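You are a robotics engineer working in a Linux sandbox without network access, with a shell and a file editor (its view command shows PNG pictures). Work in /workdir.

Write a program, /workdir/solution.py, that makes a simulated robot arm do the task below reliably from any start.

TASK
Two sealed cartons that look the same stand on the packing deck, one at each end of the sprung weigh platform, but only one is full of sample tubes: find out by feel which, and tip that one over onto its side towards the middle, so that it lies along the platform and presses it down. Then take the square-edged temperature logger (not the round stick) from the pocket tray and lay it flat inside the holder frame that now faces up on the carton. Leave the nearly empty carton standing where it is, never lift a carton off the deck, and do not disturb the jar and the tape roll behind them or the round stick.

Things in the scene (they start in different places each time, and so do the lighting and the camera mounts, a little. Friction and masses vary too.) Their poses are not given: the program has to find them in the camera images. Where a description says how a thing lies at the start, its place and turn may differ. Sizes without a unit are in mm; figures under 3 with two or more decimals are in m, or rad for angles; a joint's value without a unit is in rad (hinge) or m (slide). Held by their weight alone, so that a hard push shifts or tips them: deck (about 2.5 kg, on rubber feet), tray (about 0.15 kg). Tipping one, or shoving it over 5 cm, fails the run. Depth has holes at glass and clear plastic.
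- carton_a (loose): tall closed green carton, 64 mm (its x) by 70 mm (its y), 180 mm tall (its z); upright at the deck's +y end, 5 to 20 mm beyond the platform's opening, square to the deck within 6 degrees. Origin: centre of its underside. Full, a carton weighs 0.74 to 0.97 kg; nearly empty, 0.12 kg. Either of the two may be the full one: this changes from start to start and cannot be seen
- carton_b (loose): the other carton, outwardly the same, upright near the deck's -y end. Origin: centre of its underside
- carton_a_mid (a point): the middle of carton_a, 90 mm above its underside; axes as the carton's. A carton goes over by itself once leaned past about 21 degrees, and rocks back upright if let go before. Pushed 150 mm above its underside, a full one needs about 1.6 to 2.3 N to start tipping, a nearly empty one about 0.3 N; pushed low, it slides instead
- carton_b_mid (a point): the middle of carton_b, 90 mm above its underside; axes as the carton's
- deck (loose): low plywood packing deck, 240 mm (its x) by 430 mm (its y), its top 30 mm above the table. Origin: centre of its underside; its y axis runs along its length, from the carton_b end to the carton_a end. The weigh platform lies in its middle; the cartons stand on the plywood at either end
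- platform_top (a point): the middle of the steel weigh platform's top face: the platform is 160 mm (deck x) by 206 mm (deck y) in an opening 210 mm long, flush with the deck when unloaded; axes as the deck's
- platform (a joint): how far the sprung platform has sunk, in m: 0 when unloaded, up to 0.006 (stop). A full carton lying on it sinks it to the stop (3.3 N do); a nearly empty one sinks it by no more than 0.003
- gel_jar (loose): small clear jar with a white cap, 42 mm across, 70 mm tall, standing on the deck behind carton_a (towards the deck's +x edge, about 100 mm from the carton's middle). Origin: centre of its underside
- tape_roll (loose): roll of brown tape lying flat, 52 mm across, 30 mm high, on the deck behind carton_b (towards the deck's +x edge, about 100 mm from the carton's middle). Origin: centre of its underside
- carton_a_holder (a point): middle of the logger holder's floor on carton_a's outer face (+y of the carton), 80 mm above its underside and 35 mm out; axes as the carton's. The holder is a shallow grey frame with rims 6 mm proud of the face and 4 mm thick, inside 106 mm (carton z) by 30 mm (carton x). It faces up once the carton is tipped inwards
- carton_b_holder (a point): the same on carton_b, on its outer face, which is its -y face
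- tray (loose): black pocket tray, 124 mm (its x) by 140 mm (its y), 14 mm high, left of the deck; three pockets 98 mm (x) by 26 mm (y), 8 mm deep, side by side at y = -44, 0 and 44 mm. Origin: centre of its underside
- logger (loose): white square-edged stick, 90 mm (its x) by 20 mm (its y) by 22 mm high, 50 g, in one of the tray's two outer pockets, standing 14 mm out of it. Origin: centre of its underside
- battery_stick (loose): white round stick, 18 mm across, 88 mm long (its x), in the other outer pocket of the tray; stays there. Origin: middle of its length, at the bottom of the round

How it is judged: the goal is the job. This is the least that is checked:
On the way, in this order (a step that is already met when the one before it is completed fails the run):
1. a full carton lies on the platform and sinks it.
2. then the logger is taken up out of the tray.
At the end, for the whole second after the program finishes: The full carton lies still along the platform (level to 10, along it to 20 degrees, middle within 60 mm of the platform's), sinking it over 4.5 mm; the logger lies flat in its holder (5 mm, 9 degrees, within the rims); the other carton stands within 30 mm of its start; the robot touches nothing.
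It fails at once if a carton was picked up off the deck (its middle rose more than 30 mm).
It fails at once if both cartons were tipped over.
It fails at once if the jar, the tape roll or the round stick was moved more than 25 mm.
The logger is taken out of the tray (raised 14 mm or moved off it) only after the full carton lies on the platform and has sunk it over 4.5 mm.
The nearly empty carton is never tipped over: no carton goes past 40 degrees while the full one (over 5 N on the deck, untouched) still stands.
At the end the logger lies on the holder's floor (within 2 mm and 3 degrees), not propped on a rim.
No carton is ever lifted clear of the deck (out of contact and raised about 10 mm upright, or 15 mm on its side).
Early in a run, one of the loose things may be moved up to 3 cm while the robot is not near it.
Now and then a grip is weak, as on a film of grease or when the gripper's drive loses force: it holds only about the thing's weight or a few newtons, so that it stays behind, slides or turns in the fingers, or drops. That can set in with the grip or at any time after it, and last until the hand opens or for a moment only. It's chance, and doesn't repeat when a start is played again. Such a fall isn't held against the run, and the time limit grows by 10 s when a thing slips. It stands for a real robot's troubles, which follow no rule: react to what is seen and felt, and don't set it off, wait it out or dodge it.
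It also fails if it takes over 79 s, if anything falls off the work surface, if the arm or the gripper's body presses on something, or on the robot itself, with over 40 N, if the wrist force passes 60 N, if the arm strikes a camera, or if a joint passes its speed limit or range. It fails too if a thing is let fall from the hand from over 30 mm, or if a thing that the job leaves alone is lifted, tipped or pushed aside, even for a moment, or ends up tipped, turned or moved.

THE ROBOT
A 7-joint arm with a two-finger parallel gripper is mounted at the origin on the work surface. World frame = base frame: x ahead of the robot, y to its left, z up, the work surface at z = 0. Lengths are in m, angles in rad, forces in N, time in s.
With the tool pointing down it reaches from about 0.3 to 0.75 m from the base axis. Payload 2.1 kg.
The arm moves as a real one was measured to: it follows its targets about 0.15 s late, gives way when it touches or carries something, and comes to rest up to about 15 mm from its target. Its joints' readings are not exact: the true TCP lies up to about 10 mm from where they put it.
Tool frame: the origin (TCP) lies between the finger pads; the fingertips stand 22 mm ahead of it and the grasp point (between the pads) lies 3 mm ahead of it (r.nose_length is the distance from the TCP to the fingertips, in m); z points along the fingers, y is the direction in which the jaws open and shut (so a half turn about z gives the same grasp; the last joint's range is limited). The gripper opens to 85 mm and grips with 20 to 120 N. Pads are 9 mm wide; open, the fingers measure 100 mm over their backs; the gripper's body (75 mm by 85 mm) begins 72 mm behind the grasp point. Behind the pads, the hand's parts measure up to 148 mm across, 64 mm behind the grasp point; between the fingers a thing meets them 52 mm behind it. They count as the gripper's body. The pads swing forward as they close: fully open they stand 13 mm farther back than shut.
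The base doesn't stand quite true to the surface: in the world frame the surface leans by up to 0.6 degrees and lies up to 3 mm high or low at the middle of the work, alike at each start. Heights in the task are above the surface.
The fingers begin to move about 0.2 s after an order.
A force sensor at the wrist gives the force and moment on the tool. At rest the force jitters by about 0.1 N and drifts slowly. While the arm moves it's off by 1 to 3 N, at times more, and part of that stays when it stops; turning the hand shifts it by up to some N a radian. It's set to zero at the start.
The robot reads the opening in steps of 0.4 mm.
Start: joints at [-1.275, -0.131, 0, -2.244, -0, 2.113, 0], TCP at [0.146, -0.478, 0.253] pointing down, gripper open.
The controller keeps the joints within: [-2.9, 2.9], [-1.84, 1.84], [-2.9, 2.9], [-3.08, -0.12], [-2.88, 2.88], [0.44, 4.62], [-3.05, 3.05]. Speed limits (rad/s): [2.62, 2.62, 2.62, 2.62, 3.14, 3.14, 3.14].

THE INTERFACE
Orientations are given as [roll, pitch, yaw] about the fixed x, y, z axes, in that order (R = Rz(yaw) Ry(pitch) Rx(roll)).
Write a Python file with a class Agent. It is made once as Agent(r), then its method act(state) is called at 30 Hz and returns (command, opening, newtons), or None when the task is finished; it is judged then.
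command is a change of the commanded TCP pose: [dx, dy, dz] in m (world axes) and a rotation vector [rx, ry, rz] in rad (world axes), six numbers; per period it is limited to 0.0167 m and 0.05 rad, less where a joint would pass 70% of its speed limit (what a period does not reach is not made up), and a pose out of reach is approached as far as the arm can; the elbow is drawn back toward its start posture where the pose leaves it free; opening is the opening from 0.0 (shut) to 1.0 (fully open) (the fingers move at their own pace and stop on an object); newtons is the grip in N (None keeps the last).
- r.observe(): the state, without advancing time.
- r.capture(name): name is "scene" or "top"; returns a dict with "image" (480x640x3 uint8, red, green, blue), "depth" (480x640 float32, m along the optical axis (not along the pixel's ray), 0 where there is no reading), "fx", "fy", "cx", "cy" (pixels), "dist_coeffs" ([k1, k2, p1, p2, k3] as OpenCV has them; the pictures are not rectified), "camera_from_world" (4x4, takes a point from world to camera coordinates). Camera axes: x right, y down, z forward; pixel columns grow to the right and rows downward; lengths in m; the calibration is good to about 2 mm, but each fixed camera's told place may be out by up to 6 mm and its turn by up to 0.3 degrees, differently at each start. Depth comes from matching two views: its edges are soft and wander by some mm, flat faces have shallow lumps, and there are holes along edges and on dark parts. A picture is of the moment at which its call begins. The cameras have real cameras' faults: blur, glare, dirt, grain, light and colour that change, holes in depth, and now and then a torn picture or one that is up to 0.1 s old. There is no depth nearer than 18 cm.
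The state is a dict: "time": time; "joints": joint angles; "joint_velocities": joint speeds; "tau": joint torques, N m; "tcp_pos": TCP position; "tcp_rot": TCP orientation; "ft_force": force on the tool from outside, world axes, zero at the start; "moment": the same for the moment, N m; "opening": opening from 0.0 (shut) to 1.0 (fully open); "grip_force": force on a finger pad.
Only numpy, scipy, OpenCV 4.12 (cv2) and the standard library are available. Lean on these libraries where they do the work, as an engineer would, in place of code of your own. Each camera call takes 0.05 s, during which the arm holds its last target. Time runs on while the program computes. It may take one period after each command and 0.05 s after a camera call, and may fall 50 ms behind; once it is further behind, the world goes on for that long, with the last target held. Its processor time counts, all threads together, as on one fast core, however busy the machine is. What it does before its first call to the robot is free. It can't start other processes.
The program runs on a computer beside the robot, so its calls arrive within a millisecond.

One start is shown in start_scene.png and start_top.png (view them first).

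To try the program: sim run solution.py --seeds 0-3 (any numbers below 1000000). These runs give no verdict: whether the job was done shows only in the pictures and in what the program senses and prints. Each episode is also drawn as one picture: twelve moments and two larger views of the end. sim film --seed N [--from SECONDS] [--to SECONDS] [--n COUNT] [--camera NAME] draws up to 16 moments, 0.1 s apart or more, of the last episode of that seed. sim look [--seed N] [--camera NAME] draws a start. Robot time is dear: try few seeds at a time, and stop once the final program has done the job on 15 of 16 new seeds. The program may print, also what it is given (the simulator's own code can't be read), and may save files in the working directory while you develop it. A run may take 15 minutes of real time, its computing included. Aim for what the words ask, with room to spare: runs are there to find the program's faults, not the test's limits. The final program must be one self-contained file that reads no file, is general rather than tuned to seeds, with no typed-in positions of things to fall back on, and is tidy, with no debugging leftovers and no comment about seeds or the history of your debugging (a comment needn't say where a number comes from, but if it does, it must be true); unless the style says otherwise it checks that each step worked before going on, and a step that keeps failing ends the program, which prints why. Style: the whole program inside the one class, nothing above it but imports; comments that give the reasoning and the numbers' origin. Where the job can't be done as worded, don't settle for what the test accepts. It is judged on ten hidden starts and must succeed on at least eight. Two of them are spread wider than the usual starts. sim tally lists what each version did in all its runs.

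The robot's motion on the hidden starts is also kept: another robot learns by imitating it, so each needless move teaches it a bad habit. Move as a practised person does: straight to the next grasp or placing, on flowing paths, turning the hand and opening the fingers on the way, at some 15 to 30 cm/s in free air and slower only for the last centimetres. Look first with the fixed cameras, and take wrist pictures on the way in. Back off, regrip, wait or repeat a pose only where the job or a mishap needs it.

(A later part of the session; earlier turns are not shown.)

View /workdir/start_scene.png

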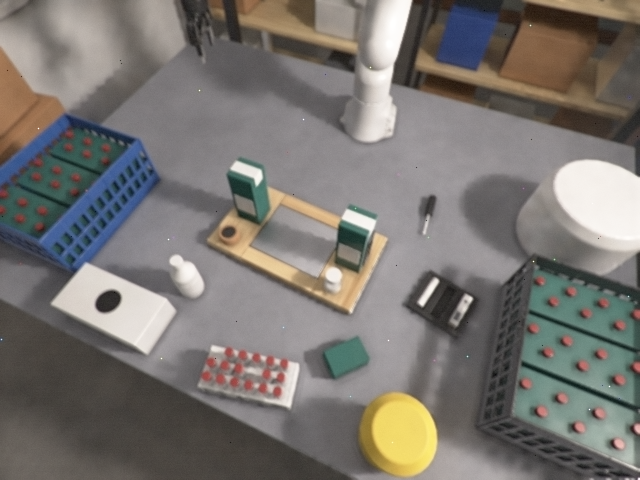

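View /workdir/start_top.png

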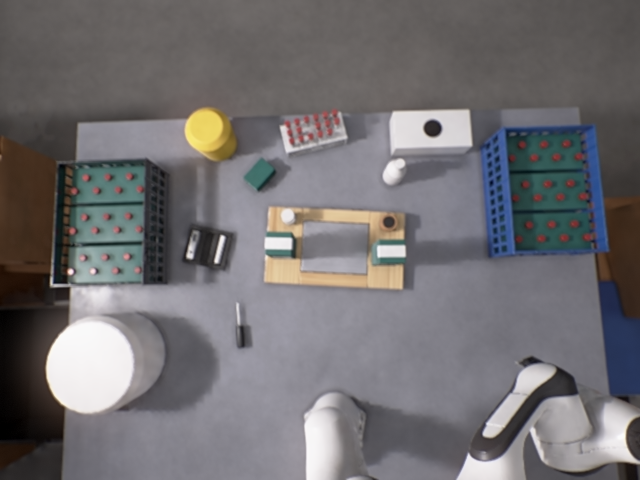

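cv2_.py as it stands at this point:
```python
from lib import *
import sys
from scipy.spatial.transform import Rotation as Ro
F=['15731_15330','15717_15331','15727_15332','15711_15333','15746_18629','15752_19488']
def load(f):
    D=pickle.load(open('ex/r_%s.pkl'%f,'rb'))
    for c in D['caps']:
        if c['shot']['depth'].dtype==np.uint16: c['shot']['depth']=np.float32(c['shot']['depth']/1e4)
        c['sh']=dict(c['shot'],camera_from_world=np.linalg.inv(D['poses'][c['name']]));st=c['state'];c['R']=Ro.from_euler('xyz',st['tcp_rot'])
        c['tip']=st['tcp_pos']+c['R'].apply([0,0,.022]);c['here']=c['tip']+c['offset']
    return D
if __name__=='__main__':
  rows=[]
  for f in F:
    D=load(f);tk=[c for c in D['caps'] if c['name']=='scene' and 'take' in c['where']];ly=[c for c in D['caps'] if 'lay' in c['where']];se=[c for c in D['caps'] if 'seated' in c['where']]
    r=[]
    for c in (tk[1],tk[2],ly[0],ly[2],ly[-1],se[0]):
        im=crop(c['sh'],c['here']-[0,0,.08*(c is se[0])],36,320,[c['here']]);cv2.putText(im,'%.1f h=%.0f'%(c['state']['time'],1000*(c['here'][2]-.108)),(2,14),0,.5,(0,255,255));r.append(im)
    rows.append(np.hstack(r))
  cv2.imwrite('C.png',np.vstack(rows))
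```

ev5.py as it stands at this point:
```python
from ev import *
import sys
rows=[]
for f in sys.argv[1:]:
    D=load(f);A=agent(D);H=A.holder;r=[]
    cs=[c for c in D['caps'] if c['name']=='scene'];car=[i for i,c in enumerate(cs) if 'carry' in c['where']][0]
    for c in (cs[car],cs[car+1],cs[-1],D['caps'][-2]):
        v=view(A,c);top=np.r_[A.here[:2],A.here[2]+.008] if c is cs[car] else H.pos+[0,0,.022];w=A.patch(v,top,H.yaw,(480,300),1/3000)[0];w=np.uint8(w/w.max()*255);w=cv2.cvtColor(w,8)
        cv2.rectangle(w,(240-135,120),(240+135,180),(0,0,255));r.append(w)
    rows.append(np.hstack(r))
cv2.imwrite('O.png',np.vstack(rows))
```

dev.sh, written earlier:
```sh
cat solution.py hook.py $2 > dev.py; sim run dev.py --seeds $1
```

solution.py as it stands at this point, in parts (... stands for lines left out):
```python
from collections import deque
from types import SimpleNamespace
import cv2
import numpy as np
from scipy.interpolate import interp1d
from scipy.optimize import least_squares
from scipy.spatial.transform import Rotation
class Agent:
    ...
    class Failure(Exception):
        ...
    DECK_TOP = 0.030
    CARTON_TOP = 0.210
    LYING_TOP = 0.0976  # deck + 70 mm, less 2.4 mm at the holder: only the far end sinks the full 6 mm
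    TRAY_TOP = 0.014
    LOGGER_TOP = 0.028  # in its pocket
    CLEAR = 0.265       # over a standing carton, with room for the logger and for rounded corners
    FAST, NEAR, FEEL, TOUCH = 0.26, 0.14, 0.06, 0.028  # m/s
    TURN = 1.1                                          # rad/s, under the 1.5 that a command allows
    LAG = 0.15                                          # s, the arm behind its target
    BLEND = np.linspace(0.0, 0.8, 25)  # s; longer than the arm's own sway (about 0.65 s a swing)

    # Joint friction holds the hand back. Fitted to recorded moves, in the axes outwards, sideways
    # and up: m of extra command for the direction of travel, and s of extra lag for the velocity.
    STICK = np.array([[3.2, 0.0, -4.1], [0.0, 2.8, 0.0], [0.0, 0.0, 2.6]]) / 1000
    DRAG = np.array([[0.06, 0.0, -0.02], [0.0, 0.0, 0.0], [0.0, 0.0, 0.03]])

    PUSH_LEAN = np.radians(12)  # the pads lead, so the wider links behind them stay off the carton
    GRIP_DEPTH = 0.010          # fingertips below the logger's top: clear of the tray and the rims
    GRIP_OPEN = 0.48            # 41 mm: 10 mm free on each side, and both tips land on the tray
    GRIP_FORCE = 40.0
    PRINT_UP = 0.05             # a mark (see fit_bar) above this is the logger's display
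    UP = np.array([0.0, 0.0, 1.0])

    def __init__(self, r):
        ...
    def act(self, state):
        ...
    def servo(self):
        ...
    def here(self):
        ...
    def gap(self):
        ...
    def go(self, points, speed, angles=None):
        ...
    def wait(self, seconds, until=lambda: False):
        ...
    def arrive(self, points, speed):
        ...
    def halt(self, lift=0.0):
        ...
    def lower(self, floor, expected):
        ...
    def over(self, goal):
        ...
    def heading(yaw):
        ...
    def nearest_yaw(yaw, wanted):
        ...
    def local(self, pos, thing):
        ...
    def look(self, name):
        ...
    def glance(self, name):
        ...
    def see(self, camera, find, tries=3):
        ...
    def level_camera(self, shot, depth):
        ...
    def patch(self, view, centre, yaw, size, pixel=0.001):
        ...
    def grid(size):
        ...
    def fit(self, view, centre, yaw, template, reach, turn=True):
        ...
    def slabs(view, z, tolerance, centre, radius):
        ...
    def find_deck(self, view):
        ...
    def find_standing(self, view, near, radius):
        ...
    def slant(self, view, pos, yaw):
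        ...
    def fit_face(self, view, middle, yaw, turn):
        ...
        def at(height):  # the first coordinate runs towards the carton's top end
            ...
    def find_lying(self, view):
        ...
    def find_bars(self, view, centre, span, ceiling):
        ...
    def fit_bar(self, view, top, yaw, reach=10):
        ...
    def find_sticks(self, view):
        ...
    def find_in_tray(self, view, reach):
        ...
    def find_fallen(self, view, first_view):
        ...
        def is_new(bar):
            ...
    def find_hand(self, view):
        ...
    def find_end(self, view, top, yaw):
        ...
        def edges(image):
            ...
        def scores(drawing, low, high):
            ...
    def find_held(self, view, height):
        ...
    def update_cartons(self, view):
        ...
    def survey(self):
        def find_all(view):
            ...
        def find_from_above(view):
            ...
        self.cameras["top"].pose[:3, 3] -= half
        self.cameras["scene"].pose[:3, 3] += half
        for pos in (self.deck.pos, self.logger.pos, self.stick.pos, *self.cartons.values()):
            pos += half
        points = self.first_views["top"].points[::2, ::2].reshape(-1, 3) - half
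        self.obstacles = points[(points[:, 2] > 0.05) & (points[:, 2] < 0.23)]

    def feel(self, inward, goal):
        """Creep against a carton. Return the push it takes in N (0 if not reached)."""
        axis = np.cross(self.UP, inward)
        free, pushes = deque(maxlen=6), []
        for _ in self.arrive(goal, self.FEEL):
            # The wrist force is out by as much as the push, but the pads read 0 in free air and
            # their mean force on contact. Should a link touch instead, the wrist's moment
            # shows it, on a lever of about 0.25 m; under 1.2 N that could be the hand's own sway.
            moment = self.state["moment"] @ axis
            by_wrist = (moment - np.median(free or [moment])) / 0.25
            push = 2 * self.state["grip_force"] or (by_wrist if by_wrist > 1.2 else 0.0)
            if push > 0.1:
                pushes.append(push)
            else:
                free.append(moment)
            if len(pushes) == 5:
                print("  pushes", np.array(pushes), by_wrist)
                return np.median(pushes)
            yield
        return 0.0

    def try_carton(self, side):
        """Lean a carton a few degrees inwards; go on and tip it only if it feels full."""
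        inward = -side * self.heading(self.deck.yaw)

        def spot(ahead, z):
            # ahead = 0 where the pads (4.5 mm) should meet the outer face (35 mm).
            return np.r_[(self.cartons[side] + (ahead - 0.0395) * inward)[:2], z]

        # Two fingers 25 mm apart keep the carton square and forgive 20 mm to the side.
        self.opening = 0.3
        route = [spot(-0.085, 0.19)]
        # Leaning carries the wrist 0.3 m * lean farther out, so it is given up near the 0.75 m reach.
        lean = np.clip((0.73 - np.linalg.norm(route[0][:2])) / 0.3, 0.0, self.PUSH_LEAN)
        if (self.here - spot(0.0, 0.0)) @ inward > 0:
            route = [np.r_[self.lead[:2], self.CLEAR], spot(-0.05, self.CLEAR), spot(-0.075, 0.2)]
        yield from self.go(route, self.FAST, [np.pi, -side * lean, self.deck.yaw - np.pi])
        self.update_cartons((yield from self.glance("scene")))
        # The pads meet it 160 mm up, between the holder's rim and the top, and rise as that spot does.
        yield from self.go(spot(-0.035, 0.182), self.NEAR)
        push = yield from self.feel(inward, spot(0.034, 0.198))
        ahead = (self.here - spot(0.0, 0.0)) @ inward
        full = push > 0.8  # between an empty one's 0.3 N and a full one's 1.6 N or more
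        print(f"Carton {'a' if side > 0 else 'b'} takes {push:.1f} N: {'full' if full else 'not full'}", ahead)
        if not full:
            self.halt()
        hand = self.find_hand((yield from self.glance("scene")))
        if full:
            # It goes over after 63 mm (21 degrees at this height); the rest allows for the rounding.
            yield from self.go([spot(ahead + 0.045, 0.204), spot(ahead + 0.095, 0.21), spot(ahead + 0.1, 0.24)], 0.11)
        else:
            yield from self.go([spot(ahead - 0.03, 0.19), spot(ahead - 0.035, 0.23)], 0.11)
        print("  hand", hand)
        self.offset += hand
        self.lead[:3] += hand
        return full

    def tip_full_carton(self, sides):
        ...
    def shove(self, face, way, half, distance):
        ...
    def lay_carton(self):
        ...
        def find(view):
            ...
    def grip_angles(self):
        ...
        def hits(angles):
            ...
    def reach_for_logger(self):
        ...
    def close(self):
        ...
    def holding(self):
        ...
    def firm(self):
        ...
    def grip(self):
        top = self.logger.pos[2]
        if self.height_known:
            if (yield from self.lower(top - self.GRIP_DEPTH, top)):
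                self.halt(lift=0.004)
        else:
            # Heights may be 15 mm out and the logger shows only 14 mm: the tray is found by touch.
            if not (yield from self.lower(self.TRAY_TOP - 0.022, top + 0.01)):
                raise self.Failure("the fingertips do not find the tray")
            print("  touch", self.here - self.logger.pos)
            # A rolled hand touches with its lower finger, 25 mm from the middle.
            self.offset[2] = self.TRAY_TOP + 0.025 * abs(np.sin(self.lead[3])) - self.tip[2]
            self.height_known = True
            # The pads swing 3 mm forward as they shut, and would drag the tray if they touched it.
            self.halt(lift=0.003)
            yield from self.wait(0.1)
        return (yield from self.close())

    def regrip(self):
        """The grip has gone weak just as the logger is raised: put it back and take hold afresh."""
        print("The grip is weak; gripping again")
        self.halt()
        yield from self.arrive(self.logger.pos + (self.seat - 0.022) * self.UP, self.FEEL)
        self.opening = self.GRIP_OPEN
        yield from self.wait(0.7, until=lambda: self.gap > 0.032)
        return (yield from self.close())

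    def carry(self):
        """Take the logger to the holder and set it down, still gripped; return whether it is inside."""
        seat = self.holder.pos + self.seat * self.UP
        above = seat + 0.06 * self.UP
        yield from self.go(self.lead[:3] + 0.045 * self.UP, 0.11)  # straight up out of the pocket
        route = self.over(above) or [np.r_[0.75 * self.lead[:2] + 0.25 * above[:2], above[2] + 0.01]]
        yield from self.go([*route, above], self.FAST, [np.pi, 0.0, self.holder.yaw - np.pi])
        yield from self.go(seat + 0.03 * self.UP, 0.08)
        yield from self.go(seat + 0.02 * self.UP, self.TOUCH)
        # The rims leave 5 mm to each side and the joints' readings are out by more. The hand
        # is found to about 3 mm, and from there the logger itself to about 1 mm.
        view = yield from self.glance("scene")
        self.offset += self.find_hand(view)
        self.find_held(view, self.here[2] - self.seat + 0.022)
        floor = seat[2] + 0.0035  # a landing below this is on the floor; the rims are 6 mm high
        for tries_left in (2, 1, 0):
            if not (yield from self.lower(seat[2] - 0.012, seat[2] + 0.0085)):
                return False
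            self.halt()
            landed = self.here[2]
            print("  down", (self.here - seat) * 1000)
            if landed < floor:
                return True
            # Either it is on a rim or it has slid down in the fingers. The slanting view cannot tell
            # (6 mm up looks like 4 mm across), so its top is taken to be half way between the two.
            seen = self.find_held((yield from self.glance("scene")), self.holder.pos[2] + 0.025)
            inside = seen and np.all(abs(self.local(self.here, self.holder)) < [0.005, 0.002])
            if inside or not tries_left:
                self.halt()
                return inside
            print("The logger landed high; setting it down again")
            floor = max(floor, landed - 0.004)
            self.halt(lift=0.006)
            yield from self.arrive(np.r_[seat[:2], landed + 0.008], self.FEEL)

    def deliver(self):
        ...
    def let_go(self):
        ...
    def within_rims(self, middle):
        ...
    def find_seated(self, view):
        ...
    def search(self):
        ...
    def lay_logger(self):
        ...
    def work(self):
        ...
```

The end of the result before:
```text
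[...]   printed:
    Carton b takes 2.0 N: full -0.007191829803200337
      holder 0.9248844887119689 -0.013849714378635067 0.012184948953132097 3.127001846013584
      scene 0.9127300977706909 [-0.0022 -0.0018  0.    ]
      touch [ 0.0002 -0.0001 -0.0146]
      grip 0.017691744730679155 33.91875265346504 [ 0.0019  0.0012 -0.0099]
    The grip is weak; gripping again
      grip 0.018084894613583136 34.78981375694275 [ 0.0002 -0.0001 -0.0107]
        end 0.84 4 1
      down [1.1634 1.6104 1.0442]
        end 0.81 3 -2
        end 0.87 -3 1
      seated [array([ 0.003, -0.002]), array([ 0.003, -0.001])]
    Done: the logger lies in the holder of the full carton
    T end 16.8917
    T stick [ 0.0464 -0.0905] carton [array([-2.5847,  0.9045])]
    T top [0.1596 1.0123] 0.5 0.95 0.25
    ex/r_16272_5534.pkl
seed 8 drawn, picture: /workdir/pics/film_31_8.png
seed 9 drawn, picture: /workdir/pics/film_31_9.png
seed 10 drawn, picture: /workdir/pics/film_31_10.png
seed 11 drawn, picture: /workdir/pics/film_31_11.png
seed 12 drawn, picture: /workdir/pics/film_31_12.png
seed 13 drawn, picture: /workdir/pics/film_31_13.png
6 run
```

```bash
cd /workdir; sed -i 's/f=s._face;H=.*/H=s.holder/' truth.py; cat > ev7.py <<'E'
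from cv2_ import *
def dump(f,a,b,k=2):
    L=load(f)['log'];print(f)
    for l in [l for l in L if a<l['time']<b][::k]: print('%.2f'%l['time'],l['tag'][:8],((l['tip']+l['offset'])*1000).round(1),'e',(l['error'][:3]*1000).round(1),'rot',np.degrees([l['tcp_rot'][0]%(2*np.pi)-np.pi,*l['tcp_rot'][1:]]).round(1),'F',l['ft_force'].round(1),l['moment'].round(2),round(l['grip_force'],2),round(l['opening']*85,1))
if __name__=='__main__':
  L=load('16271_5152')['log'];t=[l['time'] for l in L if l['grip_force']>0][0];dump('16271_5152',t-.1,t+.6,1)
  t=[l['time'] for l in L if l['grip_force']>25][0];dump('16271_5152',t-.1,t+3.6,3)
  L=load('16248_2434')['log'];t=[l['time'] for l in L if l['grip_force']>25][0];dump('16248_2434',t-.6,t+1,3);t=[l['time'] for l in L if l['tag']=='let_go'][0];dump('16248_2434',t-1.5,t+1,3)
E
python3 ev7.py; python3 ev5.py 16248_2434 16271_5152
```

View /workdir/O.png

```text
16271_5152
3.07 feel [ 551.2 -171.6  184.9] e [ 0.5 -4.4  0.6] rot [  -1.7   13.1 -101.6] F [-0.2  0.1 -0.1] [-0.35 -0.03 -0.  ] 0.0 25.6
3.10 feel [ 551.4 -169.8  185.6] e [ 0.6 -4.2  0.3] rot [  -1.6   13.  -101.5] F [-0.   0.1 -0.3] [-0.35 -0.02  0.  ] 0.0 25.6
3.13 feel [ 551.7 -168.2  186.3] e [ 0.8 -3.9 -0. ] rot [  -1.4   12.9 -101.5] F [-0.  -1.5 -1.5] [-1.02  0.07 -0.01] 0.9 25.6
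3.17 feel [ 551.9 -167.   187. ] e [ 1.  -3.2 -0.2] rot [  -1.3   12.7 -101.4] F [-0.2 -0.5 -0.5] [-0.49 -0.06 -0.02] 0.28 25.6
3.20 feel [ 552.  -165.9  187.6] e [ 1.2 -2.4 -0.4] rot [  -1.1   12.6 -101.4] F [-0.3 -1.8 -1.3] [-0.96  0.05 -0.  ] 0.86 25.6
3.23 feel [ 552.1 -164.9  188.1] e [ 1.4 -1.5 -0.5] rot [  -0.9   12.4 -101.4] F [-0.2 -1.1 -1. ] [-0.68 -0.05 -0.02] 0.49 25.6
3.27 try_cart [ 552.3 -163.8  188.6] e [ 1.6 -0.6 -0.5] rot [  -0.7   12.3 -101.3] F [-0.1 -0.9 -0.9] [-0.63 -0.05 -0.02] 0.4 25.6
3.30 try_cart [ 552.5 -162.7  189.1] e [ 1.8  0.1 -0.6] rot [  -0.6   12.2 -101.3] F [-0.6 -1.5 -0.9] [-0.79  0.02 -0.01] 0.62 25.6
3.38 try_cart [ 553.3 -159.1  190.4] e [ 2.   1.4 -0.7] rot [  -0.2   11.9 -101.2] F [-0.4 -1.7 -0.2] [-0.79  0.09  0.  ] 0.8 25.6
3.42 try_cart [ 553.7 -157.4  191.1] e [ 1.9  1.5 -0.9] rot [  -0.2   11.8 -101.2] F [ 0.  -1.1  0.2] [-0.71  0.05 -0.01] 0.72 25.6
3.45 try_cart [ 554.1 -155.7  191.7] e [ 1.9  1.8 -1.1] rot [  -0.1   11.7 -101.2] F [-0.3 -0.8  0.3] [-0.63  0.05 -0.01] 0.61 25.6
3.48 try_cart [ 554.4 -154.1  192.3] e [ 2.   2.  -1.3] rot [  -0.    11.7 -101.1] F [-0.8 -1.4 -0.1] [-0.73  0.09 -0.  ] 0.67 25.6
3.52 try_cart [ 554.8 -152.3  192.8] e [ 2.   2.2 -1.3] rot [   0.    11.6 -101.1] F [-0.9 -1.4  0.5] [-0.72  0.1   0.  ] 0.75 25.6
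3.55 try_cart [ 555.3 -150.3  193.4] e [ 1.9  2.2 -1.3] rot [   0.1   11.6 -101.1] F [-1.  -1.2  0.7] [-0.69  0.11  0.01] 0.77 25.6
3.58 try_cart [ 555.8 -148.2  194.1] e [ 1.8  2.  -1.4] rot [   0.1   11.6 -101.1] F [-0.7 -1.5  0.5] [-0.68  0.13  0.  ] 0.75 25.6
3.62 try_cart [ 556.4 -145.8  194.8] e [ 1.6  1.8 -1.5] rot [   0.1   11.7 -101.1] F [-0.9 -1.3  0.6] [-0.63  0.15  0.02] 0.68 25.6
3.65 try_cart [ 557.  -143.4  195.5] e [ 1.4  1.4 -1.5] rot [   0.2   11.7 -101.1] F [-0.6 -1.3  1.2] [-0.6   0.15  0.02] 0.62 25.6
3.68 try_cart [ 557.6 -140.8  196.2] e [ 1.3  1.  -1.5] rot [   0.2   11.7 -101.1] F [-0.  -1.   0.7] [-0.57  0.16  0.02] 0.56 25.6
3.72 try_cart [ 558.2 -138.1  196.8] e [ 1.1  0.6 -1.4] rot [   0.2   11.7 -101.1] F [-0.8 -0.9  0.5] [-0.54  0.17  0.03] 0.52 25.6
16271_5152
8.90 close [592.3 339.1  18.8] e [-1.7 -1.7 -1.8] rot [ 0.2 -0.4 14.1] F [-0.  -1.5  1.5] [-0.52 -0.05  0.02] 0.69 27.5
9.00 deliver [592.3 338.3  19.6] e [-1.7 -0.9 -2.6] rot [ 0.2 -0.4 14.4] F [ 0.1 -0.3  0.1] [-0.08  0.1  -0.01] 41.29 17.3
9.10 deliver [591.5 337.9  19.2] e [-0.9 -0.5 -2.2] rot [ 0.2 -0.3 14.6] F [ 0.4 -0.1  1.3] [-0.   -0.03 -0.01] 41.41 17.3
9.20 deliver [591.5 337.9  19.2] e [-0.8 -0.4 -2. ] rot [ 0.1 -0.3 14.7] F [ 0.6 -0.1  2.2] [ 0.02 -0.1  -0.03] 41.52 17.3
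9.30 deliver [591.5 337.8  19.3] e [-0.8 -0.4 -0.9] rot [ 0.1 -0.3 14.7] F [ 0.5 -0.1  1.1] [-0.01 -0.07 -0.03] 41.42 17.3
9.40 deliver [591.4 337.8  19.5] e [-0.8 -0.3  1.7] rot [ 0.1 -0.3 14.8] F [ 0.1 -0.3 -0.5] [-0.05  0.02 -0.02] 41.28 17.3
9.50 deliver [591.8 338.1  21.4] e [-1.2 -0.6  4.6] rot [ 0.1 -0.4 14.7] F [ 0.1 -0.2 -0.8] [-0.08  0.05 -0.02] 41.27 17.3
9.60 deliver [593.6 339.1  27.4] e [-3.  -1.7  5.4] rot [ 0.2 -0.8 14.7] F [ 0.4 -0.2 -1.1] [-0.09  0.02  0.  ] 41.27 17.3
9.70 arrive [594.5 339.5  37.9] e [-0.1 -0.  -4. ] rot [ 0.3 -1.  14.5] F [ 0.5 -0.3 -1.3] [0.02 0.05 0.  ] 4.53 19.7
9.80 arrive [594.2 338.5  49.9] e [  0.2   1.  -15.9] rot [ 0.2 -0.9 14.3] F [ 0.3 -0.1  2.9] [-0.02  0.05 -0.01] 44.76 16.9
9.90 arrive [592.3 337.4  47.1] e [  2.1   2.1 -13.3] rot [ 0.  -0.5 14.5] F [ 0.1 -0.4  1.3] [ 0.03  0.02 -0.01] 44.78 16.9
10.00 arrive [587.7 335.2  34.3] e [ 6.6  4.2 -1.1] rot [-0.3  0.5 14.6] F [-0.4 -0.4  0.2] [-0.01  0.1   0.  ] 44.78 16.9
10.10 arrive [589.  336.5  27.4] e [5.  2.7 4.3] rot [-0.4  0.8 14.6] F [0.4 0.2 2.2] [ 0.07 -0.04 -0.01] 45.13 16.9
10.20 arrive [592.8 338.7  24.9] e [0.9 0.4 4.5] rot [-0.3  0.6 14.6] F [-0.9 -0.7  3.7] [-0.09  0.18  0.  ] 45.27 16.9
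10.30 arrive [594.6 339.5  23.1] e [-1.3 -0.7  3.7] rot [-0.3  0.6 14.6] F [ 0.  -0.3  4.6] [-0.04  0.04  0.03] 45.23 16.9
10.40 arrive [594.8 339.6  22.8] e [-2.  -1.1  1.2] rot [-0.2  0.6 14.7] F [-1.  -0.7  7.8] [-0.15  0.21  0.02] 45.57 16.9
10.50 arrive [594.8 339.6  22.8] e [-2.3 -1.3 -1.1] rot [-0.2  0.6 14.6] F [-1.3 -0.8 10. ] [-0.2   0.3   0.04] 45.8 16.9
10.60 arrive [594.7 339.6  22.7] e [-2.5 -1.4 -2.6] rot [-0.2  0.6 14.6] F [-1.7 -1.1 11.9] [-0.29  0.42  0.04] 45.98 16.9
10.70 arrive [594.7 339.5  22.7] e [-2.6 -1.5 -3.4] rot [-0.2  0.6 14.6] F [-1.9 -1.2 13.3] [-0.35  0.5   0.04] 46.1 16.9
10.80 arrive [594.7 339.5  22.7] e [-2.7 -1.5 -3.6] rot [-0.2  0.6 14.6] F [-1.8 -1.3 13.3] [-0.35  0.5   0.04] 46.1 16.9
10.90 regrip [594.7 339.5  22.7] e [-2.7 -1.5 -3.6] rot [-0.2  0.6 14.6] F [-1.9 -1.4 13.2] [-0.35  0.49  0.04] 46.1 16.9
11.00 regrip [594.7 339.5  22.7] e [-2.7 -1.5 -3.6] rot [-0.2  0.6 14.6] F [-1.8 -1.4 13.2] [-0.35  0.5   0.04] 46.1 16.9
11.10 regrip [594.7 339.5  22.7] e [-2.7 -1.5 -3.6] rot [-0.2  0.6 14.6] F [-2.  -1.3 13.2] [-0.35  0.49  0.04] 46.1 16.9
11.20 regrip [593.2 338.9  19.1] e [-1.2 -0.8 -0. ] rot [-0.2  0.9 14.6] F [ 0.2 -0.7  0.1] [ 0.02  0.04 -0.  ] 0.0 30.3
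11.30 close [592.4 338.8  13.9] e [-0.3 -0.7  5.2] rot [-0.2  1.  14.5] F [-3.3 -0.4 12.1] [-0.39  1.   -0.07] 6.44 40.9
11.40 close [593.  339.6  14.2] e [-1.  -1.5  4.9] rot [-0.1  0.8 14.5] F [-2.1 -0.6  6. ] [-0.23  0.53 -0.03] 3.0 40.9
11.50 close [594.8 338.9  15.2] e [-2.8 -0.8  3.9] rot [-0.2  0.5 14.5] F [ 0.2 -1.5  3.4] [-0.37 -0.02  0.01] 1.27 32.2
11.60 deliver [596.9 338.7  16.1] e [-4.8 -0.7  3. ] rot [-0.1  0.2 14.5] F [-2.8 -3.2 14.1] [-1.01  0.84  0.08] 36.53 18.1
11.70 deliver [596.7 339.4  16.3] e [-4.6 -1.3  2.8] rot [-0.   0.  14.5] F [ 0.6 -0.9  4.5] [-0.35 -0.15  0.01] 40.3 17.7
11.80 deliver [596.5 339.4  16.3] e [-4.5 -1.4  2.9] rot [ 0.  -0.2 14.5] F [ 1.1 -0.2  2.7] [-0.09 -0.23  0.01] 40.07 17.7
11.90 deliver [593.9 339.3  16.6] e [-1.9 -1.3  3.4] rot [ 0.1 -0.2 14.6] F [0.9 0.4 0. ] [ 0.03 -0.03  0.  ] 39.74 17.7
12.00 deliver [588.5 338.   18.3] e [3.5 0.1 3.8] rot [ 0.1  0.1 14.6] F [ 0.2 -0.4 -1.2] [ 0.05  0.   -0.02] 39.67 17.7
12.10 deliver [586.4 337.2  24. ] e [5.7 0.9 2.2] rot [ 0.1 -0.  14.6] F [-0.1 -0.3 -0.8] [ 0.02  0.03 -0.01] 39.67 17.7
12.20 deliver [588.  337.2  32.8] e [ 4.1  0.8 -0.4] rot [ 0.2 -0.6 14.5] F [-0.4  0.1 -0.6] [0.01 0.08 0.  ] 39.67 17.7
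12.30 deliver [591.3 337.8  42.9] e [ 0.7 -0.  -1.9] rot [ 0.4 -1.4 14.4] F [ 0.4  0.3 -0.4] [0.   0.06 0.  ] 39.67 17.7
12.40 deliver [593.6 337.6  53.7] e [-1.6 -0.8 -1.2] rot [ 0.5 -1.8 14.1] F [ 0.   0.1 -0.9] [0.02 0.06 0.  ] 39.67 17.7
12.50 deliver [593.8 335.5  67. ] e [-1.8 -0.8  0.2] rot [ 0.6 -1.7 13.6] F [ 0.3  0.5 -0.9] [0.02 0.07 0.  ] 39.67 17.7
16248_2434
12.16 lower [524.  461.3  20.9] e [ 1.   1.  -0.7] rot [10.  -0.1 -5.9] F [ 0.5 -0.5  0.1] [-0.2   0.05  0.01] 0.0 40.9
12.26 grip [523.9 461.2  18.3] e [0. 0. 3.] rot [10.  -0.1 -6. ] F [-2.9 -3.4 12.3] [-0.7   1.04  0.1 ] 7.14 40.9
12.36 close [524.1 461.5  18.7] e [-0.2 -0.2  2.7] rot [10.1 -0.  -6.1] F [-0.4 -1.8  4.3] [-0.45  0.24  0.04] 2.71 40.9
12.46 close [523.7 461.4  20.4] e [ 0.3 -0.1  0.9] rot [10.2 -0.  -6.3] F [-0.1 -0.4 -0. ] [-0.21  0.05  0.02] 0.0 40.9
12.56 close [523.  461.2  22.4] e [ 0.9  0.1 -1.1] rot [10.2 -0.  -6.4] F [-0.3 -0.4  0.1] [-0.2   0.05  0.01] 0.0 40.9
12.66 close [522.8 461.   23.7] e [ 1.1  0.3 -2.3] rot [10.3 -0.  -6.5] F [ 0.3 -0.1  0.5] [-0.02  0.01  0.  ] 0.26 27.5
12.76 deliver [523.  461.5  24.8] e [ 0.9 -0.3 -3.4] rot [10.3 -0.1 -6.5] F [ 0.1 -0.3  0.2] [-0.23  0.08  0.01] 39.78 16.9
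12.86 deliver [523.  461.2  24.5] e [ 0.9 -0.  -3.2] rot [10.3 -0.2 -6.5] F [ 0.1 -0.1  2.6] [0.04 0.08 0.02] 40.06 16.9
12.96 deliver [523.  461.2  24.5] e [ 0.9  0.  -3. ] rot [10.2 -0.2 -6.5] F [-0.   0.   2.9] [0.08 0.14 0.03] 40.06 16.9
13.06 deliver [523.1 461.2  24.6] e [ 0.9 -0.  -1.8] rot [10.2 -0.2 -6.5] F [0.1 0.4 1.8] [0.13 0.1  0.01] 39.91 16.9
13.16 deliver [523.2 461.2  24.7] e [0.7 0.  0.8] rot [10.2 -0.2 -6.4] F [-0.1  0.3 -0.6] [-0.06  0.13  0.01] 39.7 16.9
13.26 deliver [524.  461.   25.9] e [-0.1  0.2  4.4] rot [10.2 -0.4 -6.3] F [ 0.   0.  -1.3] [-0.18  0.2   0.01] 39.72 16.9
13.36 deliver [526.3 461.7  30.9] e [-2.3 -0.6  6.2] rot [10.5 -0.7 -6.2] F [-0.3 -0.1 -1.3] [-0.23  0.19  0.03] 39.74 16.9
13.46 deliver [528.7 461.9  40.6] e [-4.7 -2.1  5.6] rot [10.7 -1.  -6.2] F [ 0.4 -0.4 -1.1] [-0.23  0.08  0.01] 39.76 16.9
13.56 deliver [530.3 459.8  54. ] e [-6.2 -3.4  3.5] rot [10.6 -1.  -6.5] F [ 0.6  0.1 -1.2] [-0.19  0.07  0.02] 39.76 16.9
13.66 deliver [530.8 453.9  69.4] e [-6.5 -4.3  1.4] rot [10.4 -0.9 -7. ] F [ 0.5  0.3 -0.8] [-0.17  0.07  0.02] 39.76 16.9
16248_2434
15.66 deliver [538.3  11.6 175.4] e [ 0.7  5.9 -4. ] rot [  0.7  -0.2 -96.2] F [-0.1 -0.7  0.2] [-0.11 -0.06 -0.  ] 39.76 16.9
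15.76 deliver [536.8   1.3 170.6] e [ 2.5  6.4 -3.9] rot [  0.2  -0.4 -98.3] F [-0.  -1.2  0.4] [-0.1  -0.05 -0.  ] 39.76 16.9
15.86 deliver [534.4  -3.6 162.9] e [ 5.1  6.  -1.7] rot [ -0.6  -0.7 -99.6] F [ 0.7 -0.7 -0.6] [-0.07 -0.08  0.  ] 39.76 16.9
15.96 deliver [532.   -6.4 154.4] e [7.3 4.5 0.9] rot [  -1.3   -1.  -100. ] F [-0.1 -0.5 -0.7] [-0.06 -0.04  0.01] 39.76 16.9
16.11 deliver [534.   -2.3 144.2] e [5.3 0.1 3.1] rot [ -1.5  -1.  -99.8] F [ 0.4 -0.3 -1.3] [ 0.03 -0.09  0.  ] 39.76 16.9
16.21 deliver [536.9  -0.8 140.8] e [ 2.4 -1.2  2.4] rot [ -1.1  -0.9 -99.8] F [ 0.6  0.  -0.8] [ 0.02 -0.1   0.  ] 39.76 16.9
16.31 deliver [540.   -0.6 139.2] e [-0.6 -1.2  0.8] rot [  -0.7   -0.7 -100. ] F [-0.1  0.3 -0.8] [ 0.   -0.08  0.01] 39.77 16.9
16.41 deliver [541.8  -0.9 138.1] e [-2.4 -0.4 -0.9] rot [  -0.3   -0.5 -100.1] F [ 0.2  0.  -0.4] [-0.02 -0.08 -0.  ] 39.77 16.9
16.51 deliver [542.   -0.8 136.3] e [-2.5 -0.  -1.6] rot [ -0.1  -0.2 -99.9] F [ 0.1 -0.  -0.4] [-0.03 -0.07  0.  ] 39.77 16.9
16.61 deliver [541.1  -0.5 133.5] e [-1.6  0.1 -1.4] rot [ -0.   -0.  -99.4] F [-0.1  0.1 -0.2] [-0.03 -0.05  0.  ] 39.77 16.9
16.71 deliver [540.   -0.1 130.3] e [-0.5  0.1 -0.9] rot [  0.    0.1 -99. ] F [-0.2  0.1 -0.2] [-0.02 -0.03  0.01] 39.77 16.9
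16.81 deliver [539.3   0.3 127.1] e [ 0.2 -0.1 -0.3] rot [  0.1   0.1 -98.6] F [ 0.1  0.2 -0.4] [-0.02 -0.04  0.  ] 39.77 16.9
16.91 deliver [539.1   0.4 124. ] e [ 0.5 -0.1 -0.1] rot [  0.1   0.1 -98.3] F [ 0.1 -0.2 -0.4] [-0.02 -0.04 -0.  ] 39.77 16.9
17.01 deliver [539.1   0.4 121.1] e [ 0.4 -0.1  0. ] rot [  0.1   0.1 -98.2] F [ 0.  -0.1 -0.6] [-0.03 -0.04 -0.  ] 39.78 16.9
17.11 deliver [539.4   0.4 118.4] e [ 0.2 -0.1 -0. ] rot [  0.1   0.1 -98.2] F [-0.1 -0.2 -0.1] [-0.09 -0.01  0.01] 39.84 16.9
17.21 let_go [539.7   0.2 117.3] e [-0.2  0.1  0.2] rot [  0.1   0.1 -98.2] F [-3.  -0.1  6.8] [0.03 0.81 0.01] 40.71 16.9
17.31 let_go [539.7   0.3 117.5] e [-0.2  0.1  0. ] rot [  0.1   0.2 -98.2] F [-1.7 -0.7  3.8] [-0.13  0.41  0.02] 40.35 16.9
17.41 let_go [539.7   0.5 117.4] e [-0.2 -0.1  0.2] rot [  0.1   0.2 -98.2] F [-0.1 -0.3 -0.1] [-0.01  0.09  0.  ] 0.39 25.6
17.51 let_go [539.7   1.2 117.3] e [-0.2 -0.9  0.2] rot [  0.1   0.3 -98.2] F [ 0.2 -0.  -0.2] [-0.02 -0.05  0.  ] 0.0 40.5
17.61 let_go [539.6   1.7 117.3] e [-0.1 -1.4  0.4] rot [  0.1   0.3 -98.1] F [-0.1 -0.1 -0.2] [-0.02 -0.05  0.01] 0.0 46.8
17.71 let_go [539.6   1.8 117.8] e [-0.1 -1.4  1.3] rot [  0.1   0.3 -98.1] F [-0.  -0.2 -0.7] [-0.03 -0.05  0.01] 0.0 46.8
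17.81 let_go [540.    1.8 121.3] e [-0.5 -1.4  1.7] rot [  0.4   0.5 -98.2] F [ 0.  -0.1 -0.5] [-0.04 -0.03  0.  ] 0.0 46.8
17.91 let_go [542.2   2.1 129.1] e [-2.6 -1.7  1.4] rot [  1.1   0.7 -98.2] F [ 0.9 -0.8 -0.9] [-0.03 -0.06  0.  ] 0.0 46.8
18.01 let_go [542.1   2.8 140.1] e [-2.6 -2.4  1.6] rot [  1.5   1.  -98.2] F [ 0.6 -0.2 -0.5] [-0.03 -0.04  0.  ] 0.0 46.8
18.11 let_go [539.8   3.4 154.9] e [-0.3 -3.   1.6] rot [  1.6   1.1 -98. ] F [-0.6 -0.2 -0.7] [-0.04  0.01  0.  ] 0.0 46.8
```

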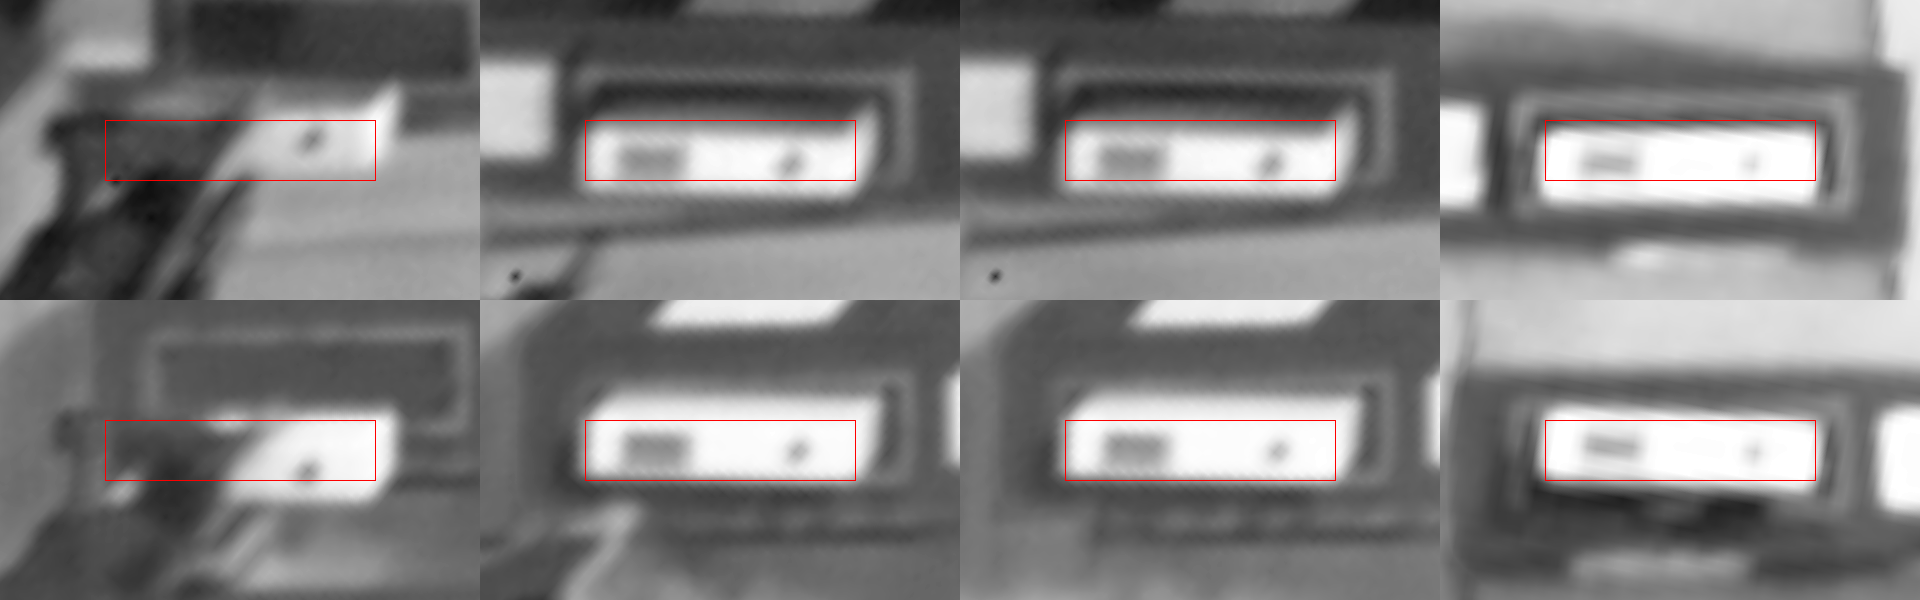

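```bash
cd /workdir; python3 - <<'E'
s=open('solution.py').read()
def rep(a,b):
    global s
    assert a in s,a
    s=s.replace(a,b)
def block(a,b,new):
    global s
    i=s.index(a);j=s.index(b,i) if b else len(s);s=s[:i]+new+s[j:]
block("    def feel(","    def try_carton",'''    def feel(self, inward, goal):
        """Creep against a carton. Return the push it takes in N (0 if it is not reached).

        The wrist's force is out by as much as the push itself. But the pads read 0 in free air
        and half the push each on contact, and the wrist's moment shows it on a 0.25 m lever.
        """
        axis = np.cross(self.UP, inward)
        free, pushes = deque(maxlen=6), []
        for _ in self.arrive(goal, self.FEEL):
            moment = self.state["moment"] @ axis
            by_pads = 2 * self.state["grip_force"]
            by_wrist = (moment - np.median(free or [moment])) / 0.25
            if by_pads > 0.1:
                pushes.append((by_pads + by_wrist) / 2)
            elif by_wrist > 1.2:  # a link touches instead of the pads; sway gives half this at most
                pushes.append(by_wrist)
            else:
                free.append(moment)
            # The first touch bounces. Five readings (10 mm) are enough unless it is a close call.
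            if len(pushes) == 11 or (len(pushes) >= 5 and abs(np.mean(pushes) - self.FULL) > 0.25):
                print("  pushes", np.array(pushes))
                break
            yield
        return np.mean(pushes or [0.0]) if len(pushes) >= 3 else 0.0

''')
rep("np.mean(pushes or [0.0])","np.mean(pushes)")
block("        full = push >","        print(f\"Carton","        full = push > self.FULL\n")
rep("    GRIP_DEPTH = 0.010 ","    FULL = 0.8                  # N; leaning an empty carton takes about 0.3, a full one 1.4 or more\n    GRIP_DEPTH = 0.009 ")
block("            # A rolled hand touches","            yield from self.wait(0.1)",'''            # A rolled hand touches with its lower finger, 25 mm from the middle.
            rolled = abs(np.sin(self.lead[3]))
            self.offset[2] = self.TRAY_TOP + 0.025 * rolled - self.tip[2]
            self.height_known = True
            # The pads swing 3 mm forward as they shut, and would drag the tray if they touched it.
            # Freed of the contact the arm rises 2 mm more than it is told, and the lower finger
            # of a rolled hand also rises over its 10 mm way in.
            self.halt(lift=0.002 - 0.010 * rolled)
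''')
rep("self.halt(lift=0.004)","self.halt(lift=0.002)")
block("        yield from self.arrive(self.logger.pos + (self.seat","    def carry",'''        yield from self.arrive(np.r_[self.logger.pos[:2], self.here[2]], self.FEEL)
        yield from self.lower(self.logger.pos[2] - self.GRIP_DEPTH, self.here[2])
        self.halt()
        self.opening = self.GRIP_OPEN
        yield from self.wait(0.7, until=lambda: self.gap > 0.032)
        return (yield from self.grip())

''')
block("        # The rims leave 5 mm to each side","        floor = seat[2]",'''        # The rims leave 5 mm to each side and the joints' readings are out by more. The hand
        # is found to about 3 mm, and from there the logger itself to about 1 mm. A second look
        # comes when the hand has steadied; only if that disagrees is there a pause to correct.
        view = yield from self.glance("scene")
        self.offset += self.find_hand(view)
        self.find_held(view, self.here[2] - self.seat + 0.022)
        yield from self.go(seat + 0.004 * self.UP, self.TOUCH)
        view, before = (yield from self.glance("scene")), self.offset.copy()
        self.find_held(view, self.here[2] - self.seat + 0.022)
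        if np.any(abs(self.local(seat + self.offset - before, self.holder)) > [0.0045, 0.0025]):
            self.halt()
            yield from self.arrive(seat + 0.012 * self.UP, self.FEEL)
''')
open('solution.py','w').write(s)
E
cat > drop.py <<'E'

_B4=Agent
class Agent(_B4):
    def carry(s):
        first=not hasattr(s,'_d');s._d=1;g=_B4.carry(s)
        if not first: return (yield from g)
        t0=s.state['time'];T=[1.2,1.7,2.2,2.7][int(s.deck.yaw*1000)%4]
        for _ in g:
            if s.state['time']-t0>T and s.opening==0: s.opening=.5;print('FORCED DROP',T,s.here)
            yield
E
sh dev.sh 14-17 "drop.py truth.py"
```

```text
seed 14: ran (31.82 s, 0.13 s of it while the program computed)
  peaks (forces smoothed over 0.04 s; joint_speed as a share of its limit): {'wrist_N': 9.3, 'joint_speed': 0.34}
  printed:
      pushes [2.086  0.7109 2.2591 1.1484 1.9781]
    Carton b takes 1.6 N: full -0.014040463501012228
      hand [-0.0032  0.0089  0.    ]
      hand [-0.0057  0.0004  0.    ] logger (array([-0.0011, -0.0002,  0.    ]), 0.9085951767620176) [180.       0.       7.1678]
      holder 0.9813964014012493 -0.01774104568616662 0.0019526253057129887 -3.2015243686303334
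      scene 0.9304739236831665 [-0.002  -0.0002  0.    ]
      touch [-0.0004 -0.0012 -0.0145]
      grip 0.018084894613583136 35.386088490486145 [ 0.0003 -0.0016 -0.0116]
    FORCED DROP 2.7 [ 0.5062 -0.1366  0.2515]
    The logger slipped out of the fingers
      found namespace(pos=array([ 0.515, -0.198,  0.123]), yaw=1.7353405640618382, match=0.7913205712221489, mark=0.2556069, score=2.4162252)
      hand [ 0.0039  0.0025 -0.    ] logger None [180.       0.     -80.5723]
      grip 0.017691744730679155 34.65210556983948 [ 0.0008  0.0016 -0.0092]
        end 0.77 1 -1
        end 0.82 0 -1
      down [-2.0715  1.1602 -1.6262]
        end 0.74 2 2
        end 0.79 -3 -3
      seated [array([0.002, 0.002]), array([0.003, 0.003])]
    Done: the logger lies in the holder of the full carton
    T end 25.9833
    T stick [ 0.5857 -0.0018] carton [array([-0.0417, -0.2403])]
    T top [1.7786 2.1385] 0.1 0.94 0.24
    ex/r_16373_11536.pkl
seed 15: ran (31.9 s, 0.08 s of it while the program computed)
  peaks (forces smoothed over 0.04 s; joint_speed as a share of its limit): {'wrist_N': 7.16, 'joint_speed': 0.4}
  printed:
      pushes [1.3279 1.0643 2.1086 1.156  1.3108]
    Carton b takes 1.4 N: full -0.009347484407492243
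      hand [-0.0067  0.0076  0.    ]
      hand [ 0.0005 -0.0006 -0.    ] logger (array([0., 0., 0.]), 0.9541296195174607) [190.      0.     -0.974]
      holder 0.8884220493681028 -0.012291419444917196 0.021855014529412922 2.9115411255443644
      scene 0.9140549302101135 [-0.0027  0.0016  0.    ]
      touch [-0.001  -0.0008 -0.0098]
      grip 0.018084894613583136 39.727484369213926 [-0.0027 -0.0016 -0.0081]
    FORCED DROP 2.2 [0.48   0.2353 0.2619]
    The logger slipped out of the fingers
      found namespace(pos=array([0.4075, 0.1235, 0.0476]), yaw=0.8588865439020782, match=0.8019707305804192, mark=0.27030063, score=1.3817703)
      hand [0. 0. 0.] logger None [180.       0.      49.2106]
      grip 0.018084894613583136 38.12442361184367 [ 0.0001  0.0004 -0.0092]
        end 0.84 -3 1
        end 0.83 -1 1
      down [-0.1754 -0.3053 -3.5957]
        end 0.86 2 -3
        end 0.87 -3 2
      seated [array([ 0.002, -0.003]), array([ 0.003, -0.002])]
    Done: the logger lies in the holder of the full carton
    T end 26.7167
    T stick [1.8478 0.5229] carton [array([0.7861, 2.3123])]
    T top [ 1.7646 -2.829 ] -0.1 0.95 0.23
    ex/r_16375_11538.pkl
seed 16: ran (31.03 s, 0.08 s of it while the program computed)
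  peaks (forces smoothed over 0.04 s; joint_speed as a share of its limit): {'wrist_N': 10.46, 'joint_speed': 0.47}
  printed:
      pushes [1.9327 1.3241 1.3339 2.2138 2.3002]
    Carton b takes 1.8 N: full -0.006616386778099034
      hand [-0.0051  0.0068  0.    ]
      hand [-0.0015 -0.0082  0.    ] logger (array([-0.0002,  0.    ,  0.    ]), 0.9405261561692007) [180.       0.       2.3621]
      holder 0.9350093836369853 -0.02112714652790753 0.025504805450413302 0.07374377602817989
      scene 0.8825594186782837 [-0.0022 -0.0028  0.    ]
      touch [ 0.0004 -0.     -0.0142]
      grip 0.018084894613583136 35.337790846824646 [ 0.0018 -0.0005 -0.0116]
    FORCED DROP 2.2 [0.4207 0.0495 0.2627]
    The logger slipped out of the fingers
      found namespace(pos=array([ 0.2621, -0.1502,  0.0212]), yaw=0.3487137737366272, match=0.8525921140098848, mark=0.2771786, score=1.3607525)
      hand [-0.0007  0.0051  0.    ] logger None [180.       0.      19.9798]
      grip 0.018084894613583136 35.63074725071599 [ 0.0003 -0.0014 -0.0092]
        end 0.74 -1 -2
        end 0.78 0 1
      down [ 0.1293  0.7779 -0.1666]
        end 0.81 1 -2
        end 0.84 -3 1
      seated [array([ 0.001, -0.002]), array([ 0.003, -0.001])]
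    Done: the logger lies in the holder of the full carton
    T end 25.5833
    T stick [0.6441 2.21  ] carton [array([-0.8803, -0.4265])]
    T top [ 2.2789 -0.848 ] -0.0 0.94 0.22
    ex/r_16374_11539.pkl
seed 17: ran (37.1 s, 0.08 s of it while the program computed)
  peaks (forces smoothed over 0.04 s; joint_speed as a share of its limit): {'wrist_N': 7.89, 'joint_speed': 0.41}
  printed:
      pushes [0.1233 0.1881 0.198  0.2425 0.3308]
    Carton b takes 0.2 N: not full -0.00502437777282107
      hand [-0.0051  0.0061  0.    ]
      pushes [1.3036 2.0912 2.1121 2.2253 2.3679]
    Carton a takes 2.0 N: full 0.0013114942707703687
      hand [-0.0038  0.0016 -0.    ]
      hand [ 0.0032 -0.0022 -0.    ] logger (array([-0.0004, -0.    ,  0.    ]), 0.8673310043705201) [180.       0.       5.0106]
      holder 0.9713956403924554 0.017925302986032104 0.02909915280380679 -4.732601711325906
      scene 0.8991347551345825 [ 0.0002 -0.0022  0.    ]
      touch [-0.0002 -0.0017 -0.0141]
      grip 0.018084894613583136 34.71327602863312 [ 0.0002 -0.003  -0.0107]
    FORCED DROP 1.2 [0.4824 0.3422 0.1113]
    The logger slipped out of the fingers
      found namespace(pos=array([0.4322, 0.2837, 0.0203]), yaw=0.24870380284580346, match=0.7827511010043974, mark=-0.017090201, score=1.4008214)
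      hand [ 0.0005 -0.003   0.    ] logger None [180.       0.      14.2497]
      grip 0.018084894613583136 34.833254176501214 [-0.0011  0.0005 -0.0088]
    The grip is weak; gripping again
      grip 0.018084894613583136 35.39385974407196 [ 0.0005  0.0007 -0.0095]
        end 0.71 -1 3
        end 0.69 -1 0
      down [-0.1717  0.0548 -1.0566]
        end 0.67 -1 1
        end 0.86 0 2
      seated [array([-0.001,  0.001]), array([-0.   , -0.002])]
    The logger is in the holder, but its display is not seen: it may lie on its side
    T end 31.9167
    T stick [0.776 0.219] carton [array([0.5994, 2.4618])]
    T top [0.437  1.0013] 0.6 0.97 0.01
    ex/r_16380_11542.pkl
seed 14 drawn, picture: /workdir/pics/film_35_14.png
seed 15 drawn, picture: /workdir/pics/film_35_15.png
seed 16 drawn, picture: /workdir/pics/film_35_16.png
seed 17 drawn, picture: /workdir/pics/film_35_17.png
4 run
```

```bash
cd /workdir; sed -i 's/self.halt(lift=0.002 - 0.010 \* rolled)/self.halt(lift=0.003 - 0.010 * rolled)/; s/self.halt(lift=0.002)/self.halt(lift=0.003)/; /Freed of the contact/d; s/            # of a rolled hand also rises over its 10 mm way in./            # The lower finger of a rolled hand rises by itself over its 10 mm way in./' solution.py
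cat > shv.py <<'E'

_B5=Agent
class Agent(_B5):
    def survey(s):
        yield from _B5.survey(s)
        s.k=int(s.deck.yaw*1000)%3
        s.cartons[-1]+=.03*s.heading(s.k*2.1);s.cartons[1]+=.03*s.heading(s.k*2.1+1.5);s.logger.pos+=.03*s.heading(s.k*2.1+1)
    def reach_for_logger(s):
        v=yield from _B5.reach_for_logger(s)
        if hasattr(s,'_s'): return v
        s._s=1;f=yield from s.see('top',s.find_lying);al,ac=s.local(f.pos,s.deck);print('DISPLACE',s.k,al,ac)
        if s.k==0: yield from s.shove(f,s.side*s.heading(s.deck.yaw),.09,.062-abs(al))
        else: g=1 if s.k==1 else -1;yield from s.shove(f,g*s.heading(s.deck.yaw+np.pi/2),.032,.052-g*ac)
        return (yield from _B5.reach_for_logger(s))
E
sh dev.sh 18-21 "shv.py truth.py" | grep -v "pushes\|  hand \[.*\]$\| end 0"
```

```text
seed 18: ran (43.19 s, 0.12 s of it while the program computed)
  peaks (forces smoothed over 0.04 s; joint_speed as a share of its limit): {'wrist_N': 8.48, 'joint_speed': 0.36}
  printed:
      carton moved -1 [-0.0306  0.0006  0.    ]
      carton moved 1 [-0.0005 -0.0311  0.    ]
    Carton b takes 0.4 N: not full -0.006494327700408645
    Carton a takes 1.7 N: full 0.010024172425330722
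      logger moved [-0.0162 -0.0252  0.    ]
    DISPLACE 0 0.03146216855109138 -0.00021724291682622353
      holder 0.9439423591421752 0.06134942757416274 0.002789503657166902 1.6410734479946565
      holder 0.9581200391962127 0.02753105008595118 -0.0008050987847584138 -0.8301838093464221
      scene 0.9647911190986633 [-0.0024 -0.0068  0.    ]
      touch [-0.0008 -0.0015 -0.014 ]
      grip 0.017691744730679155 32.85110950469971 [ 0.0003 -0.0021 -0.0088]
      down [ 0.2794 -0.4643  0.2542]
      seated [array([-0.001,  0.001]), array([ 0.001, -0.001])]
    Done: the logger lies in the holder of the full carton
    T end 37.6417
    T stick [ 0.6425 -0.144 ] carton [array([ 1.0299, -0.5367])]
    T top [-2.0262 -1.1317] 1.3 0.9 0.07
    ex/r_16447_18953.pkl
seed 19: stopped at 9.63 s: the force at the wrist passed 60 N (9.63 s, 0.07 s of it while the program computed)
  peaks (forces smoothed over 0.04 s; joint_speed as a share of its limit): {'wrist_N': 60.16, 'joint_speed': 0.32}
  printed:
      carton moved -1 [-0.0299  0.0022  0.    ]
      carton moved 1 [-0.0046 -0.0301  0.    ]
    Carton b takes 1.5 N: full -0.010489122728919466
      logger moved [-0.0161 -0.0249  0.    ]
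    DISPLACE 0 -0.018506291943468173 0.016529669610449597
seed 20: stopped at 9.97 s: the force at the wrist passed 60 N (9.97 s, 0.09 s of it while the program computed)
  peaks (forces smoothed over 0.04 s; joint_speed as a share of its limit): {'wrist_N': 61.0, 'joint_speed': 0.31}
  printed:
      carton moved -1 [-0.0304  0.0017  0.    ]
      carton moved 1 [-0.0023 -0.0298  0.    ]
    Carton b takes 1.8 N: full -0.00711210263621248
      logger moved [-0.0164 -0.0252  0.    ]
    DISPLACE 0 -0.023875288844547992 0.003647054775669164
seed 21: ran (38.03 s, 0.09 s of it while the program computed)
  peaks (forces smoothed over 0.04 s; joint_speed as a share of its limit): {'wrist_N': 12.84, 'joint_speed': 0.35}
  printed:
      carton moved -1 [ 0.0135 -0.0278  0.    ]
      carton moved 1 [0.0267 0.0128 0.    ]
    Carton b takes 2.0 N: full -0.012072691067572942
      logger moved [ 0.03   -0.0012  0.    ]
    DISPLACE 1 -0.03277392398398613 0.007338754552479434
      holder 0.9055289470223408 -0.024758514472236832 0.04647397923616954 -0.5961713339350748
      holder 0.8697739835177942 -0.01999237882823868 0.00212599468652223 0.6846722993471238
      scene 0.9135206937789917 [-0.0015  0.0024  0.    ]
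      touch [-0.0004 -0.0003 -0.0139]
      grip 0.017691744730679155 33.58339548110962 [-0.0013 -0.0021 -0.0096]
      down [0.3446 1.2479 0.8411]
      seated [array([ 0.003, -0.001]), array([0.004, 0.   ])]
    Done: the logger lies in the holder of the full carton
    T end 32.6083
    T stick [0.333 0.045] carton [array([-0.0147,  1.3006])]
    T top [1.335  0.8818] 0.2 0.94 0.2
    ex/r_16443_18956.pkl
seed 18 drawn, picture: /workdir/pics/film_39_18.png
seed 19 drawn, picture: /workdir/pics/film_39_19.png
seed 20 drawn, picture: /workdir/pics/film_39_20.png
seed 21 drawn, picture: /workdir/pics/film_39_21.png
4 run
```

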